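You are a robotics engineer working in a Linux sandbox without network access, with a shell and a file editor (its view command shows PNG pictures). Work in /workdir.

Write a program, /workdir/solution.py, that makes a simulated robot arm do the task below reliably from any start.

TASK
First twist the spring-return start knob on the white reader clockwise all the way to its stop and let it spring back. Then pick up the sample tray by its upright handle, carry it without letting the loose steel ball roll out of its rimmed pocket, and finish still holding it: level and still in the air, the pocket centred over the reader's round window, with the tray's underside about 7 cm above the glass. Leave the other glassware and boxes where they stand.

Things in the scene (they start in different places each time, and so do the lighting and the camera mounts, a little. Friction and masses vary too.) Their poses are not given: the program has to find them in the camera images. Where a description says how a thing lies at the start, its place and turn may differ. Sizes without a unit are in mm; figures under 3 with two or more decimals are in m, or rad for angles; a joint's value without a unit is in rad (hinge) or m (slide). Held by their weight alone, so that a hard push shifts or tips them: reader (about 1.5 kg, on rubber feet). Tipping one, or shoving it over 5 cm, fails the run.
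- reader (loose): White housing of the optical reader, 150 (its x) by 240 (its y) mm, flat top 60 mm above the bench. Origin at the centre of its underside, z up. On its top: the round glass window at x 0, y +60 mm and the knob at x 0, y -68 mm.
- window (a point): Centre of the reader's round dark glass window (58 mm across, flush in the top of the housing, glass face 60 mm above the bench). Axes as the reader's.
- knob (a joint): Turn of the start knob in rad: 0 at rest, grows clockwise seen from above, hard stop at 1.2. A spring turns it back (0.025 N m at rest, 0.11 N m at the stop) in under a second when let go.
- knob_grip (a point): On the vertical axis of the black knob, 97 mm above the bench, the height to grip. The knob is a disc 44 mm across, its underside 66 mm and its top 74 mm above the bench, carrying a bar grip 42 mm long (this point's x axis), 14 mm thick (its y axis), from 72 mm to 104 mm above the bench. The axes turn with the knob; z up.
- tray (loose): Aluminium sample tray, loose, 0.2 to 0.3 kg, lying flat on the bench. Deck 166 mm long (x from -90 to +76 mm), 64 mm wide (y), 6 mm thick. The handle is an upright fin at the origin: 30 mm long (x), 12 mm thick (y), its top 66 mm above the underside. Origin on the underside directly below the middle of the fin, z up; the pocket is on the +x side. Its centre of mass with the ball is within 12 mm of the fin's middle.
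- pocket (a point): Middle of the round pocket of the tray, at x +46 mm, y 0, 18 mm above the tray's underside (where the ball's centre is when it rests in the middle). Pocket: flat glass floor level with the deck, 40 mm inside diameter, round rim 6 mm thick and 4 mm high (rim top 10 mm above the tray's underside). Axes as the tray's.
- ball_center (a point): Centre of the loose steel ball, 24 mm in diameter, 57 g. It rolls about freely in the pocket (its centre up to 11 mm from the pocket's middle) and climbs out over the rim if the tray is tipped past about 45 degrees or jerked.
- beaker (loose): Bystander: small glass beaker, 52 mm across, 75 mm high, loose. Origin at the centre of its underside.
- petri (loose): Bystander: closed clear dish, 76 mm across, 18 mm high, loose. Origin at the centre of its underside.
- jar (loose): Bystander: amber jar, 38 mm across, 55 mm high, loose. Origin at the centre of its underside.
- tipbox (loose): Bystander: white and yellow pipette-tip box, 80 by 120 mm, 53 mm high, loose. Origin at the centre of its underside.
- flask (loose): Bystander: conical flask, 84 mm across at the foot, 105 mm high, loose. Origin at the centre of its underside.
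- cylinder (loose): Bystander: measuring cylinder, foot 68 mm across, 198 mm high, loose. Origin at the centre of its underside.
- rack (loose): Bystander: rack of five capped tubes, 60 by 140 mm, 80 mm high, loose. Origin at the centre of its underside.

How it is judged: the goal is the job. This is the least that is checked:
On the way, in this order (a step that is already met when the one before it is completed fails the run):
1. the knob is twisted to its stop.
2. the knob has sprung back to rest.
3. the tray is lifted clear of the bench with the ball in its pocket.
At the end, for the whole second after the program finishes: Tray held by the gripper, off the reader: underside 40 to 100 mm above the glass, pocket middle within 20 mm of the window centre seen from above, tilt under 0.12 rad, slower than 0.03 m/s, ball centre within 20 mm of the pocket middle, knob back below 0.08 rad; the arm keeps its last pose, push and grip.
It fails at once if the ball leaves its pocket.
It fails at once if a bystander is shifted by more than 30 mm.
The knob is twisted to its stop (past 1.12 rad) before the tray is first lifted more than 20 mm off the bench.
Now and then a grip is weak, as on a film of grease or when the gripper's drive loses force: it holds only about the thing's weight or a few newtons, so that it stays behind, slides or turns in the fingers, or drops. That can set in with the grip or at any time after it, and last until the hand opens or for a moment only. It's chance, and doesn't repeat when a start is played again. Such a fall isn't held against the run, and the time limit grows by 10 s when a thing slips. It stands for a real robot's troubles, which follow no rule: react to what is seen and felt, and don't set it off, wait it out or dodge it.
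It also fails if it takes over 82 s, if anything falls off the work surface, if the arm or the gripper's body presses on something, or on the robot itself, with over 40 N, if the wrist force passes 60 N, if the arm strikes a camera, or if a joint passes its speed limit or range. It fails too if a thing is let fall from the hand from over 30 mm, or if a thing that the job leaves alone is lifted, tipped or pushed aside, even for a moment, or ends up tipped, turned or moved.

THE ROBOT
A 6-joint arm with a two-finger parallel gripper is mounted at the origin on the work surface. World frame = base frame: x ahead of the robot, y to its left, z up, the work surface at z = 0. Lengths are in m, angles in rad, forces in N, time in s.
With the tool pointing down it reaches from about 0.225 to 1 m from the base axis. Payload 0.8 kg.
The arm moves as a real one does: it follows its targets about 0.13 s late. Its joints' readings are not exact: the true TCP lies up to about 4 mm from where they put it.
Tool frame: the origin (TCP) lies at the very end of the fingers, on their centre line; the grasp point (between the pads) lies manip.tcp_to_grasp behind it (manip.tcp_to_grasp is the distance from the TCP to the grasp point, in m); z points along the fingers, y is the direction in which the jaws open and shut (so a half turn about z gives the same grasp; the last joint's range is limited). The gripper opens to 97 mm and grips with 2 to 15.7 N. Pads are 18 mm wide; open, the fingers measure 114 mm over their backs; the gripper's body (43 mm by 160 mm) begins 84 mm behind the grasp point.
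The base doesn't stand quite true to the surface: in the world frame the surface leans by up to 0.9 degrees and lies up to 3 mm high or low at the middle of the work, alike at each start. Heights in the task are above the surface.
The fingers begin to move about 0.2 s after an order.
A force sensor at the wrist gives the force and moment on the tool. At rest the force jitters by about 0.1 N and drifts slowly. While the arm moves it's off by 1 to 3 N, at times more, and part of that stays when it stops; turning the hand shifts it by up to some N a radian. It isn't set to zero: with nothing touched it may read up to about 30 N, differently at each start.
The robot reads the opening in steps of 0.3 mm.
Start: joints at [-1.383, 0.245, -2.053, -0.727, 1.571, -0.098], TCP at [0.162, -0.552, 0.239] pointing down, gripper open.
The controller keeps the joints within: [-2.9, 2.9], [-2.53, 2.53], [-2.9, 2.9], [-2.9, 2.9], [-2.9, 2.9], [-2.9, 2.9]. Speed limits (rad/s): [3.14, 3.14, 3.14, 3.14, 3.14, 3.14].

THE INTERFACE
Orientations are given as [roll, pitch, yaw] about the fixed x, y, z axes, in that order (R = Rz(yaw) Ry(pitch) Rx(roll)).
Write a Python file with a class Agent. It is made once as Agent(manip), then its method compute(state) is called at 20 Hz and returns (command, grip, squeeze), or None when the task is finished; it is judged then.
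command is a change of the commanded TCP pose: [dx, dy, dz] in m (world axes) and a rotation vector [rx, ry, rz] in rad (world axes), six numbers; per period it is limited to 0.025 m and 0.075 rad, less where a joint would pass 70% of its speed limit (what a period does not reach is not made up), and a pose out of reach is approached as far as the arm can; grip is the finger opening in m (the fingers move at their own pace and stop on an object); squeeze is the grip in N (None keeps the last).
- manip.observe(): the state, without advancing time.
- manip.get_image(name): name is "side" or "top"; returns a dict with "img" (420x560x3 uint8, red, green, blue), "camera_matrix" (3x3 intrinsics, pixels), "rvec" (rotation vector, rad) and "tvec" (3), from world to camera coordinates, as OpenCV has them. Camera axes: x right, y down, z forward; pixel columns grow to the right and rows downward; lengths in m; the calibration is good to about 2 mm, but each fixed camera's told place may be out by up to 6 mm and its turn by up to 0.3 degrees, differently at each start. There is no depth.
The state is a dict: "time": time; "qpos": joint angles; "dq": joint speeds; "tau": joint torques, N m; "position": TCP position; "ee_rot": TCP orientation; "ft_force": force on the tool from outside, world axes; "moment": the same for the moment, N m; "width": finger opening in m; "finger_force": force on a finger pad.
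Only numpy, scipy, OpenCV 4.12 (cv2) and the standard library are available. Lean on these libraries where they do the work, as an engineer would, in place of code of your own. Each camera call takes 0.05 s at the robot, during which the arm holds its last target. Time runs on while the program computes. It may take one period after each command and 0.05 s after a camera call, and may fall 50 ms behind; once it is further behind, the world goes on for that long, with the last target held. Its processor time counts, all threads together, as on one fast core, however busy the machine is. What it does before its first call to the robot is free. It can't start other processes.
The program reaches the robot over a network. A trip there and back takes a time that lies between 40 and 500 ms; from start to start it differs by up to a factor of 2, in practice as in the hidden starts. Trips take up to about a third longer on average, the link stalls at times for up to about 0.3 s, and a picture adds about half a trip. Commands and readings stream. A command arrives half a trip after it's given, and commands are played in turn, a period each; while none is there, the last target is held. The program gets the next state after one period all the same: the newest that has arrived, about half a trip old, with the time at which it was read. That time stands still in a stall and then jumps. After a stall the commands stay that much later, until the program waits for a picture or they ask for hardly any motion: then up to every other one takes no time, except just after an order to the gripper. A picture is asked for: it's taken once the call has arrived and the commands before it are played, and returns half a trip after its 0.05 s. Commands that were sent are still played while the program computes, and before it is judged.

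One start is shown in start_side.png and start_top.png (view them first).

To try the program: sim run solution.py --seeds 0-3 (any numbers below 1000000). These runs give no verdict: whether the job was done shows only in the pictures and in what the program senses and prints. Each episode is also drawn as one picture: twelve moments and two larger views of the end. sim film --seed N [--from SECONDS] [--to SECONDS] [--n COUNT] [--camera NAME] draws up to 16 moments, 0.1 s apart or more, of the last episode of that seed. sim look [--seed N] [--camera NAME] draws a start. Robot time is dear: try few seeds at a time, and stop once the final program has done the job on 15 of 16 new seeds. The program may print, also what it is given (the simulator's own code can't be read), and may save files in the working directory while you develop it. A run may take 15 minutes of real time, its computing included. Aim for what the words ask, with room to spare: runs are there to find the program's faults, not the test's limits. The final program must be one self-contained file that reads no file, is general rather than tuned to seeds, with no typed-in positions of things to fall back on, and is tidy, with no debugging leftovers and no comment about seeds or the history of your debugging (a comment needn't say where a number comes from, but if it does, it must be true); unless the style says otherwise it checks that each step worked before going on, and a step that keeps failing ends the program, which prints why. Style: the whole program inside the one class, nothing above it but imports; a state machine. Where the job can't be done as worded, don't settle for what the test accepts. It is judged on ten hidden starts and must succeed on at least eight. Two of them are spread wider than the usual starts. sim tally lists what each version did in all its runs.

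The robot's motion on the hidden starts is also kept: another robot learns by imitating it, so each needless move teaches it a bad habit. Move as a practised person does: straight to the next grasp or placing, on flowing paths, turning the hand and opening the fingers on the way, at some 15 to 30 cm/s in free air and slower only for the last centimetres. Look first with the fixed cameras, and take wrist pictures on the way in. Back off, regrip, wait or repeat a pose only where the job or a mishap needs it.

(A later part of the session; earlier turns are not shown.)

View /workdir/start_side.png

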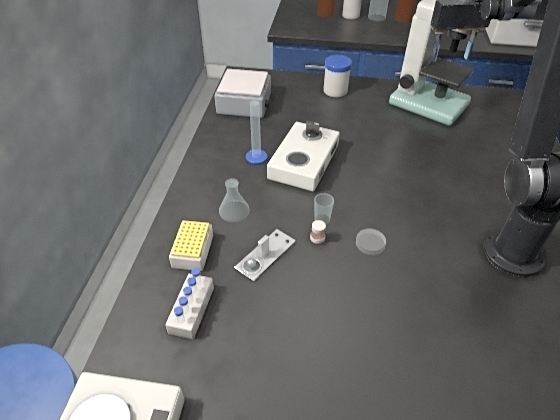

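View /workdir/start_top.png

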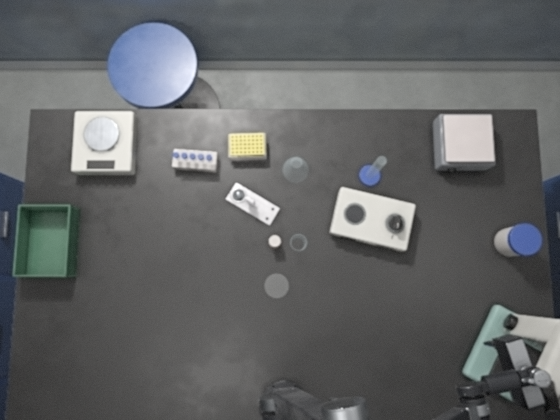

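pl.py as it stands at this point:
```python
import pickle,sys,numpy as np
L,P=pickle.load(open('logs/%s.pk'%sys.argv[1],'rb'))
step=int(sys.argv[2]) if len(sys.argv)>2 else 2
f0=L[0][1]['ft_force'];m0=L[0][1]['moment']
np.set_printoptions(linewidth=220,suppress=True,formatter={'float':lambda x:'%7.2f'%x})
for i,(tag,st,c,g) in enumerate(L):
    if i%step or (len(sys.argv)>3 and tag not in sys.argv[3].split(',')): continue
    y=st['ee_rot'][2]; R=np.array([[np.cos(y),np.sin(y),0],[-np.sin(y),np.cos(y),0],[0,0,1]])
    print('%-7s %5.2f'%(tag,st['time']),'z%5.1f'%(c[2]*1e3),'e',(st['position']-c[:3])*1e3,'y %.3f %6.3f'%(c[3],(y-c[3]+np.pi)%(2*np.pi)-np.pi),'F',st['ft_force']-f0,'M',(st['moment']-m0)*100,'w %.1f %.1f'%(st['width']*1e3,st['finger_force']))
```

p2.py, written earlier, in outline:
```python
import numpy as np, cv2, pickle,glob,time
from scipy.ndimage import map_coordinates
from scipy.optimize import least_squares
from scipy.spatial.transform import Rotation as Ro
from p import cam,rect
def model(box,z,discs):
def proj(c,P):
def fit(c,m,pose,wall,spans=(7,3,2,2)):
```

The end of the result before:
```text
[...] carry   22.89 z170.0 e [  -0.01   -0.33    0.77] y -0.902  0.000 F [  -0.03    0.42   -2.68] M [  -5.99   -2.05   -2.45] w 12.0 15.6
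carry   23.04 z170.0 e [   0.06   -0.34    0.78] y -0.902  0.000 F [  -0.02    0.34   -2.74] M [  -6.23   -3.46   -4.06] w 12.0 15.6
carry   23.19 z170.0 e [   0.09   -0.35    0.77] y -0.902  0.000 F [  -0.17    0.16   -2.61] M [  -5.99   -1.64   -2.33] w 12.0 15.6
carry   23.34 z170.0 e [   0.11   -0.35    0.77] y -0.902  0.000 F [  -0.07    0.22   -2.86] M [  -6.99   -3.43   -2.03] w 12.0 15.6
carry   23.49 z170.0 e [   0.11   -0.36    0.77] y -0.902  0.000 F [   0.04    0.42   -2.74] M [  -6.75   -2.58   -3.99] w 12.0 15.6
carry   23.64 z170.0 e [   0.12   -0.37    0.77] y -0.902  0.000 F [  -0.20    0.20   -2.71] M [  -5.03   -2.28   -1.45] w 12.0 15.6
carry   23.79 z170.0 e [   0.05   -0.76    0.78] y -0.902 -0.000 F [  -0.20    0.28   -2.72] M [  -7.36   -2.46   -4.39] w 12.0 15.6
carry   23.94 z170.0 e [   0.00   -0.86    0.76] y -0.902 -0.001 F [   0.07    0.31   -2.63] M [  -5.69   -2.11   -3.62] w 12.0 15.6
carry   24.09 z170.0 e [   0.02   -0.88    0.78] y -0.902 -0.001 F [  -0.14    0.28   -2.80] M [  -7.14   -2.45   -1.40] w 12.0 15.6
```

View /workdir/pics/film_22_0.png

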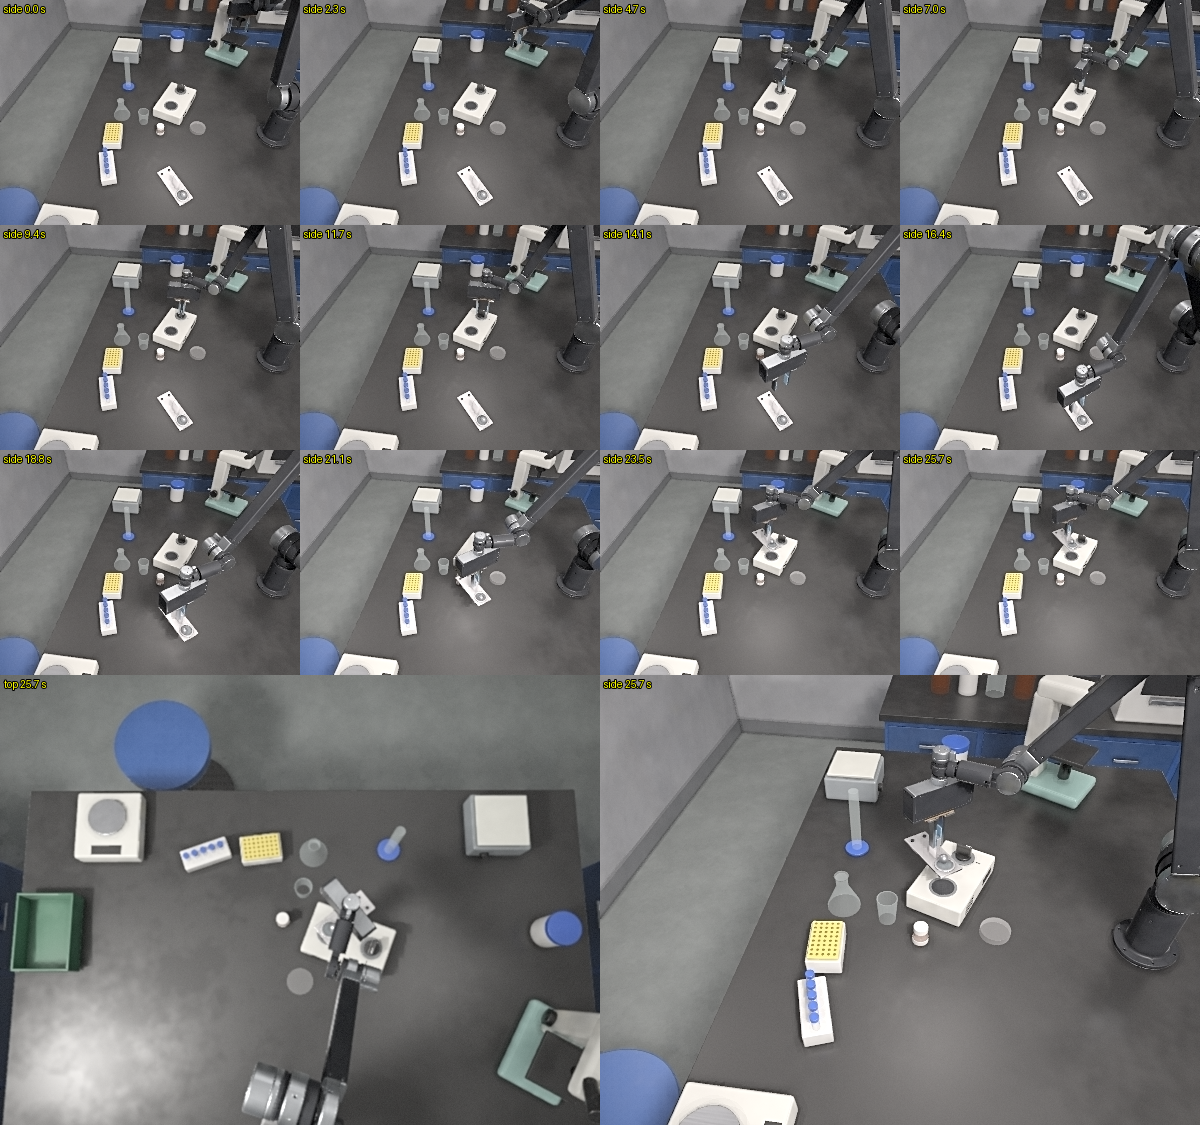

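```bash
cd /workdir; python3 pl.py 4776 2 close,squeeze,twist,open,lift | cut -c1-170; cat > v2.py <<'E'
import pickle,sys,numpy as np,cv2
from p2 import *
rows=[]
for k in sys.argv[1:]:
    L,P=pickle.load(open('logs/%s.pk'%k,'rb'))
    for n in ('side','top'):
        row=[]
        for tag,st,c in P[1:]:
            u=proj(c[n],st['position']+[0,0,.0]); im=cv2.getRectSubPix(c[n]['img'],(120,120),tuple(map(float,u)))
            im=cv2.resize(im,None,fx=3,fy=3,interpolation=cv2.INTER_CUBIC); cv2.circle(im,(180,180),2,(255,0,0),-1); row.append(im)
        rows.append(np.hstack(row))
    c=P[0][2]; r=__import__('p').search(c['top'],.06,(-.075,.075,.12),[(0,.06,.033),(0,-.068,.028)],.006,72)[0][1:]
    for n in ('top','side'):
        a=fit(c[n],RM,r,1)[0]
        for tag,st,cc in P[1:]:
            b=fit(cc[n],RM,a,1,(3,2,2)); print(k,n,tag,np.round((b[0]-a)*1e3,1),np.round(b[1:],2))
cv2.imwrite('a.png',np.vstack(rows)[...,::-1])
E
python3 v2.py 8363 4776
```

View /workdir/a.png

```text
close    4.86 z 85.0 e [  -0.37   -1.43    0.91] y 0.314 -0.000 F [   0.08    0.83    0.06] M [  -8.84    6.80  -21.15] w 45.0 0.0
close    5.25 z 85.0 e [  -0.45   -1.43    0.87] y 0.314 -0.000 F [  -0.06    0.66   -0.05] M [ -10.21    5.90  -20.79] w 45.0 0.0
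close    5.35 z 85.0 e [  -0.45   -1.43    0.87] y 0.314 -0.000 F [   0.11    0.73   -0.05] M [  -8.71    6.45  -20.39] w 45.0 0.0
close    5.45 z 85.0 e [  -0.45   -1.43    0.87] y 0.314 -0.000 F [  -0.00    0.64   -0.01] M [  -9.61    7.69  -21.26] w 43.4 0.0
close    5.55 z 85.0 e [  -0.45   -1.43    0.86] y 0.314 -0.000 F [   0.01    0.72    0.09] M [ -10.33    7.13  -19.73] w 31.4 0.0
close    5.65 z 85.0 e [  -0.29   -2.45    0.92] y 0.314 -0.000 F [   5.06   -5.69   -4.47] M [-119.66  -67.74  -21.16] w 16.9 3.2
close    5.75 z 85.0 e [  -0.44   -2.35    0.82] y 0.314 -0.000 F [  -0.30   -2.20    1.08] M [ -68.59   15.81  -19.48] w 13.9 4.0
close    5.85 z 85.0 e [  -0.44   -2.30    0.82] y 0.314 -0.000 F [  -0.42   -3.52    1.27] M [ -92.22   15.44  -20.05] w 13.9 4.0
close    5.95 z 85.0 e [  -0.43   -2.27    0.83] y 0.314 -0.000 F [  -0.59   -4.43    1.22] M [-109.14   15.60  -20.50] w 13.9 4.0
close    6.05 z 85.0 e [  -0.44   -2.28    0.82] y 0.314 -0.000 F [  -0.51   -4.56    1.39] M [-114.01   15.20  -20.84] w 13.9 4.0
close    6.15 z 85.0 e [  -0.44   -2.26    0.82] y 0.314 -0.000 F [  -0.57   -4.70    1.45] M [-113.85   17.50  -20.99] w 13.9 4.0
close    6.25 z 85.0 e [  -0.43   -2.28    0.82] y 0.314 -0.000 F [  -0.55   -4.64    1.49] M [-113.94   18.11  -21.63] w 13.9 4.0
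squeeze  6.35 z 85.0 e [  -0.45   -2.27    0.82] y 0.314 -0.000 F [  -0.50   -4.87    1.28] M [-114.10   16.03  -20.08] w 13.9 4.0
squeeze  6.45 z 85.0 e [  -0.44   -2.32    0.81] y 0.314 -0.000 F [  -0.50   -5.02    1.33] M [-124.05   16.31  -19.49] w 13.9 15.7
squeeze  6.55 z 85.0 e [  -0.44   -2.30    0.82] y 0.314 -0.000 F [  -0.43   -4.91    1.37] M [-124.15   15.85  -21.54] w 13.9 15.7
squeeze  6.65 z 85.0 e [  -0.43   -2.30    0.82] y 0.314 -0.000 F [  -0.58   -4.87    1.36] M [-123.00   14.37  -20.32] w 13.9 15.7
squeeze  6.75 z 85.0 e [  -0.43   -2.30    0.83] y 0.314 -0.000 F [  -0.44   -4.84    1.39] M [-123.53   16.01  -19.35] w 13.9 15.7
squeeze  6.85 z 85.0 e [  -0.44   -2.30    0.82] y 0.314 -0.000 F [  -0.48   -4.94    1.45] M [-123.62   14.62  -20.65] w 13.9 15.7
squeeze  6.95 z 85.0 e [  -0.44   -2.30    0.80] y 0.314 -0.000 F [  -0.44   -4.86    1.27] M [-121.60   16.25  -20.16] w 13.9 15.7
twist    7.05 z 85.0 e [  -0.44   -2.29    0.81] y 0.313 -0.000 F [  -0.45   -5.08    1.25] M [-121.65   14.42  -20.80] w 13.9 15.7
twist    7.15 z 85.0 e [  -0.44   -2.29    0.82] y 0.311  0.002 F [  -0.46   -4.99    1.47] M [-123.23   16.85  -21.45] w 13.9 15.7
twist    7.25 z 85.0 e [  -0.43   -2.30    0.82] y 0.302  0.011 F [  -0.62   -4.95    1.42] M [-121.89   15.50  -20.60] w 13.9 15.7
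twist    7.35 z 85.0 e [  -0.44   -2.30    0.81] y 0.285  0.028 F [  -0.57   -5.10    1.31] M [-121.59   16.13  -20.20] w 13.9 15.7
twist    7.45 z 85.0 e [  -0.44   -2.28    0.81] y 0.257  0.051 F [  -0.53   -4.67    1.70] M [-118.75   19.09  -20.46] w 13.9 15.7
twist    7.55 z 85.0 e [  -0.46   -2.22    0.80] y 0.217  0.077 F [  -1.36   -4.57    1.86] M [-109.81   29.19  -19.36] w 13.9 15.7
twist    7.65 z 85.0 e [  -0.47   -2.09    0.81] y 0.165  0.104 F [  -2.00   -4.32    2.56] M [-102.78   44.50  -19.19] w 13.9 15.7
twist    7.75 z 85.0 e [  -0.51   -1.90    0.80] y 0.102  0.132 F [  -3.18   -4.08    3.92] M [ -90.60   62.93  -16.24] w 13.9 15.7
twist    7.85 z 85.0 e [  -0.58   -1.65    0.78] y 0.028  0.159 F [  -3.25   -1.99    4.23] M [ -76.55   57.40  -16.96] w 13.9 15.7
twist    7.95 z 85.0 e [  -0.62   -1.33    0.75] y -0.055  0.183 F [  -2.78   -1.35    5.61] M [ -56.25   74.28  -16.20] w 13.9 15.7
twist    8.05 z 85.0 e [  -0.64   -0.98    0.76] y -0.145  0.203 F [  -4.63    0.43    5.00] M [ -33.81   84.17  -13.13] w 13.9 15.7
twist    8.15 z 85.0 e [  -0.65   -0.53    0.77] y -0.239  0.219 F [  -3.21   -0.29    5.33] M [ -18.66   76.67  -14.53] w 13.9 15.7
twist    8.25 z 85.0 e [  -0.66   -0.04    0.78] y -0.336  0.230 F [  -2.80    1.00    3.82] M [  -6.41   45.89   -9.62] w 13.9 15.7
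twist    8.35 z 85.0 e [  -0.64    0.47    0.79] y -0.434  0.235 F [  -0.06    2.02    1.81] M [  13.69   -1.65   -8.99] w 13.9 15.7
twist    8.45 z 85.0 e [  -0.56    0.99    0.83] y -0.528  0.235 F [   4.44    3.03   -1.68] M [  36.65  -67.79   -8.21] w 13.9 15.7
twist    8.55 z 85.0 e [  -0.58    1.37    0.84] y -0.618  0.228 F [   3.27    3.93   -1.77] M [  48.32  -66.36   -2.88] w 13.9 15.7
twist    8.65 z 85.0 e [  -0.60    1.66    0.84] y -0.701  0.216 F [   3.03    3.91   -1.71] M [  57.91  -64.46   -4.01] w 13.9 15.7
twist    8.75 z 85.0 e [  -0.63    1.87    0.84] y -0.774  0.199 F [   3.67    3.81   -1.54] M [  63.44  -64.91   -2.47] w 13.9 15.7
twist    8.85 z 85.0 e [  -0.65    1.99    0.83] y -0.838  0.178 F [   3.38    3.38   -1.44] M [  67.02  -66.39    0.48] w 13.9 15.7
twist    8.95 z 85.0 e [  -0.63    2.05    0.84] y -0.890  0.153 F [   2.76    4.00   -1.96] M [  70.97  -70.65    4.42] w 13.9 15.7
twist    9.05 z 85.0 e [  -0.63    2.08    0.84] y -0.930  0.126 F [   3.65    3.82   -1.99] M [  70.47  -71.24    3.99] w 13.9 15.7
twist    9.15 z 85.0 e [  -0.63    2.08    0.84] y -0.958  0.098 F [   3.20    3.89   -1.25] M [  72.59  -74.18    6.47] w 13.9 15.7
twist    9.25 z 85.0 e [  -0.64    2.07    0.84] y -0.975  0.071 F [   3.18    3.88   -0.99] M [  69.08  -67.39   16.60] w 13.9 15.8
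twist    9.35 z 85.0 e [  -0.68    2.10    0.84] y -0.984  0.049 F [   0.43    3.70    0.88] M [  71.25  -21.64   36.93] w 14.2 16.2
twist    9.45 z 85.0 e [  -0.68    2.08    0.83] y -0.986  0.027 F [   0.53    4.53    0.92] M [  77.96  -18.21   40.42] w 14.5 16.5
twist    9.55 z 85.0 e [  -0.71    1.74    0.82] y -0.986  0.013 F [   0.05    5.70    1.61] M [  95.31   -1.45   38.07] w 14.5 16.6
twist    9.65 z 85.0 e [  -0.72    1.72    0.81] y -0.986  0.008 F [  -0.04    5.45    1.62] M [  99.12   -1.23   41.87] w 14.7 16.8
twist    9.75 z 85.0 e [  -0.70    1.72    0.82] y -0.986  0.006 F [  -0.06    5.55    1.82] M [  98.30   -0.87   42.44] w 14.7 16.9
twist    9.85 z 85.0 e [  -0.71    1.72    0.83] y -0.986  0.006 F [  -0.26    5.63    1.72] M [ 100.11   -2.01   42.88] w 14.7 16.9
twist    9.95 z 85.0 e [  -0.70    1.73    0.82] y -0.986  0.006 F [  -0.24    5.61    1.64] M [  99.94   -1.39   42.95] w 14.7 16.9
twist   10.05 z 85.0 e [  -0.70    1.71    0.84] y -0.986  0.006 F [  -0.20    5.75    1.76] M [ 100.94   -0.36   43.91] w 14.7 16.9
twist   10.15 z 85.0 e [  -0.70    1.72    0.83] y -0.986  0.006 F [  -0.12    5.66    1.60] M [  99.39   -0.05   43.00] w 14.7 16.9
open    10.54 z 85.0 e [  -0.69    1.72    0.84] y -0.986  0.006 F [  -0.17    5.53    1.68] M [ 102.22   -1.50   43.50] w 14.7 16.9
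open    10.64 z 85.0 e [  -0.70    1.72    0.83] y -0.986  0.006 F [  -0.09    5.47    1.68] M [ 100.28   -0.91   44.03] w 14.7 16.9
open    10.74 z 85.0 e [  -0.70    1.73    0.83] y -0.986  0.006 F [   0.04    5.57    1.73] M [ 102.19   -2.16   44.47] w 14.7 16.9
open    10.84 z 85.0 e [  -0.70   -0.20    0.77] y -0.986  0.001 F [  -0.03   -0.62    0.25] M [ -20.74   -1.01   -1.26] w 21.6 0.7
open    10.94 z 85.0 e [  -0.71   -0.44    0.76] y -0.986  0.001 F [   0.29    1.13    0.52] M [   4.63    0.64   -7.41] w 35.5 0.0
open    11.04 z 85.0 e [  -0.70   -0.45    0.76] y -0.986  0.001 F [   0.20    0.19    0.20] M [  -0.53    0.42   -5.54] w 50.2 0.0
open    11.14 z 85.0 e [  -0.71   -0.43    0.76] y -0.986  0.001 F [   0.35    0.31   -0.03] M [  -1.83    1.19   -6.03] w 58.7 0.0
open    11.24 z 85.0 e [  -0.72   -0.45    0.75] y -0.986  0.001 F [   0.22    0.39   -0.16] M [  -2.09    1.56   -5.20] w 59.8 0.0
open    11.34 z 85.0 e [  -0.65   -0.91    0.77] y -0.986  0.001 F [   0.13    0.40   -0.01] M [   0.23    1.18   -3.71] w 60.1 0.0
open    11.44 z 85.0 e [  -0.58   -1.43    0.78] y -0.986 -0.000 F [   0.25   -0.13   -0.01] M [  -0.97    1.54   -5.42] w 60.1 0.0
close   16.24 z 40.0 e [  -0.44   -1.33    0.88] y -1.985 -0.000 F [  -0.44    0.01    0.24] M [  -4.48   -5.35   10.53] w 45.0 0.0
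close   16.64 z 40.0 e [  -0.45   -1.24    0.80] y -1.985 -0.000 F [  -0.09   -0.09    0.06] M [  -2.04   -7.41   10.70] w 45.0 0.0
close   16.74 z 40.0 e [  -0.44   -1.24    0.80] y -1.985 -0.000 F [  -0.19   -0.03    0.16] M [  -4.64   -5.75   10.68] w 45.0 0.0
close   16.84 z 40.0 e [  -0.46   -1.24    0.79] y -1.985 -0.000 F [  -0.34   -0.16   -0.02] M [  -3.86   -6.02    9.57] w 43.4 0.0
close   16.94 z 40.0 e [  -0.44   -1.24    0.80] y -1.985 -0.000 F [  -0.39   -0.10    0.19] M [  -3.77   -5.48   11.64] w 31.4 0.0
close   17.04 z 40.0 e [  -0.39   -1.42    0.87] y -1.985 -0.000 F [  -0.13   -0.44   -0.25] M [  -6.42  -11.44   10.42] w 16.9 0.2
close   17.14 z 40.0 e [  -0.34   -1.50    0.92] y -1.985 -0.001 F [  -0.72    0.52    2.51] M [   2.03   -9.45   12.00] w 12.0 15.6
close   17.24 z 40.0 e [  -0.35   -1.49    0.91] y -1.985 -0.001 F [  -0.72    0.68    2.38] M [  -0.38   -8.37   11.18] w 12.0 15.6
close   17.34 z 40.0 e [  -0.34   -1.50    0.92] y -1.985 -0.001 F [  -0.87    0.54    2.33] M [   1.14   -7.66    9.37] w 12.0 15.6
close   17.44 z 40.0 e [  -0.34   -1.49    0.91] y -1.985 -0.001 F [  -0.79    0.60    2.57] M [   1.05   -8.51   12.65] w 12.0 15.6
close   17.54 z 40.0 e [  -0.35   -1.49    0.91] y -1.985 -0.001 F [  -0.88    0.64    2.57] M [   1.04   -8.19   10.74] w 12.0 15.6
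close   17.64 z 40.0 e [  -0.35   -1.49    0.92] y -1.985 -0.001 F [  -0.75    0.63    2.44] M [   0.93   -8.82   10.70] w 12.0 15.6
lift    17.74 z 40.0 e [  -0.35   -1.50    0.87] y -1.985 -0.001 F [  -0.73    0.74    2.48] M [   0.20   -8.38   10.90] w 12.0 15.6
lift    17.84 z 41.1 e [  -0.35   -1.50   -0.19] y -1.985 -0.001 F [  -0.86    0.73    2.48] M [   1.21   -6.90   10.20] w 12.0 15.6
lift    17.94 z 44.6 e [  -0.34   -1.50   -3.70] y -1.985 -0.001 F [  -0.79    0.61    2.66] M [  -0.02   -8.67   11.46] w 12.0 15.6
lift    18.04 z 51.3 e [  -0.37   -1.49  -10.38] y -1.985 -0.001 F [  -0.86    0.82    3.50] M [   0.64   -7.35   12.00] w 12.0 15.6
lift    18.14 z 61.2 e [  -1.71   -1.05  -20.09] y -1.985 -0.001 F [   0.95   -0.50   -0.27] M [ -19.13  -35.17   12.68] w 12.0 15.6
lift    18.24 z 74.0 e [  -3.17   -0.53  -28.55] y -1.985 -0.001 F [   0.35    0.25   -3.10] M [  -7.15   -9.52   10.68] w 12.0 15.6
lift    18.34 z 88.9 e [  -3.38   -0.44  -33.93] y -1.985 -0.001 F [   0.63    0.34   -3.35] M [  -4.24   -9.98    9.52] w 12.0 15.6
lift    18.44 z105.0 e [  -4.77    0.06  -38.50] y -1.985 -0.001 F [   0.06    0.43   -2.79] M [  -3.69  -10.99   10.87] w 12.0 15.6
lift    18.54 z121.1 e [  -6.99    0.86  -41.50] y -1.985 -0.001 F [  -1.38   -0.23   -2.71] M [  -3.09   -5.51   12.86] w 12.0 15.6
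lift    18.64 z136.0 e [  -7.12    0.91  -41.11] y -1.985 -0.001 F [  -0.14   -0.49   -2.95] M [  -5.79   -8.14   10.07] w 12.0 15.6
lift    18.74 z148.8 e [  -6.80    0.79  -37.86] y -1.985 -0.001 F [  -0.93   -0.49   -2.61] M [  -4.82   -8.48    9.17] w 12.0 15.6
lift    18.84 z158.7 e [  -6.61    0.74  -32.45] y -1.985 -0.001 F [  -0.41    0.67   -2.91] M [  -3.18   -8.39   10.36] w 12.0 15.6
lift    18.94 z165.4 e [  -6.43    0.66  -25.44] y -1.985 -0.001 F [  -0.21   -0.33   -3.09] M [  -2.82   -8.40   11.57] w 12.0 15.6
lift    19.04 z168.9 e [  -6.32    0.62  -17.85] y -1.985 -0.001 F [  -0.75   -0.34   -3.15] M [  -2.75   -8.06   10.32] w 12.0 15.6
lift    19.14 z170.0 e [  -5.99    0.49  -10.75] y -1.985 -0.001 F [  -0.47   -0.78   -3.67] M [  -3.75   -3.82   10.53] w 12.0 15.6
lift    19.24 z170.0 e [  -4.11   -0.17   -4.68] y -1.985 -0.001 F [   0.52   -0.02   -3.08] M [  -3.41   -7.84   10.72] w 12.0 15.6
lift    19.34 z170.0 e [  -2.47   -0.75   -1.44] y -1.985 -0.001 F [  -0.22   -0.02   -3.40] M [  -3.88   -9.71   10.72] w 12.0 15.6
lift    19.44 z170.0 e [  -1.81   -0.99   -0.54] y -1.985 -0.001 F [   0.01   -0.04   -3.49] M [  -2.28   -7.55   10.10] w 12.0 15.6
lift    19.54 z170.0 e [  -1.44   -1.14   -0.25] y -1.985 -0.001 F [  -0.24   -0.49   -3.46] M [  -3.02   -5.72    9.50] w 12.0 15.6
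lift    19.64 z170.0 e [  -1.10   -1.25    0.06] y -1.985 -0.001 F [  -0.41   -0.42   -3.20] M [  -2.50   -6.60    9.57] w 12.0 15.6
lift    19.74 z170.0 e [  -0.87   -1.33    0.34] y -1.985 -0.001 F [  -0.42   -0.26   -3.28] M [  -2.74   -6.49   10.12] w 12.0 15.6
8363 top go [0.2 0.6 0.9] [0.64 0.11]
8363 top twist [ -0.7   3.  -15.3] [0.51 0.35]
8363 top totray [ -3.9   2.9 -28.3] [0.75 0.22]
8363 top lift [ -3.9   2.9 -28.3] [0.8  0.16]
8363 top carry [ -3.8   2.9 -25.5] [0.63 0.27]
8363 side go [-0.2 -0.5 -0. ] [0.65 0.35]
8363 side twist [ -0.7   2.5 -13.6] [0.69 0.31]
8363 side totray [ -3.7   3.2 -28.9] [0.66 0.29]
8363 side lift [ -3.9   2.6 -29.1] [0.68 0.32]
8363 side carry [ -3.6   3.9 -30.8] [0.51 0.32]
4776 top go [-0.2  0.8  2.9] [0.55 0.31]
4776 top twist [ -2.4   0.4 -14.3] [0.51 0.39]
4776 top totray [ -5.4  -1.7 -29.9] [0.73 0.33]
4776 top lift [ -5.4  -1.7 -30. ] [0.71 0.33]
4776 top carry [ -5.6  -2.  -30.9] [0.7  0.24]
4776 side go [ 0.1 -0.4  0.7] [0.81 0.21]
4776 side twist [ -2.1  -0.  -14.4] [0.87 0.2 ]
4776 side totray [ -5.3  -1.9 -31.5] [0.9  0.18]
4776 side lift [ -5.3  -1.9 -31.3] [0.9  0.19]
4776 side carry [ -5.3  -2.3 -32. ] [0.65 0.25]
```

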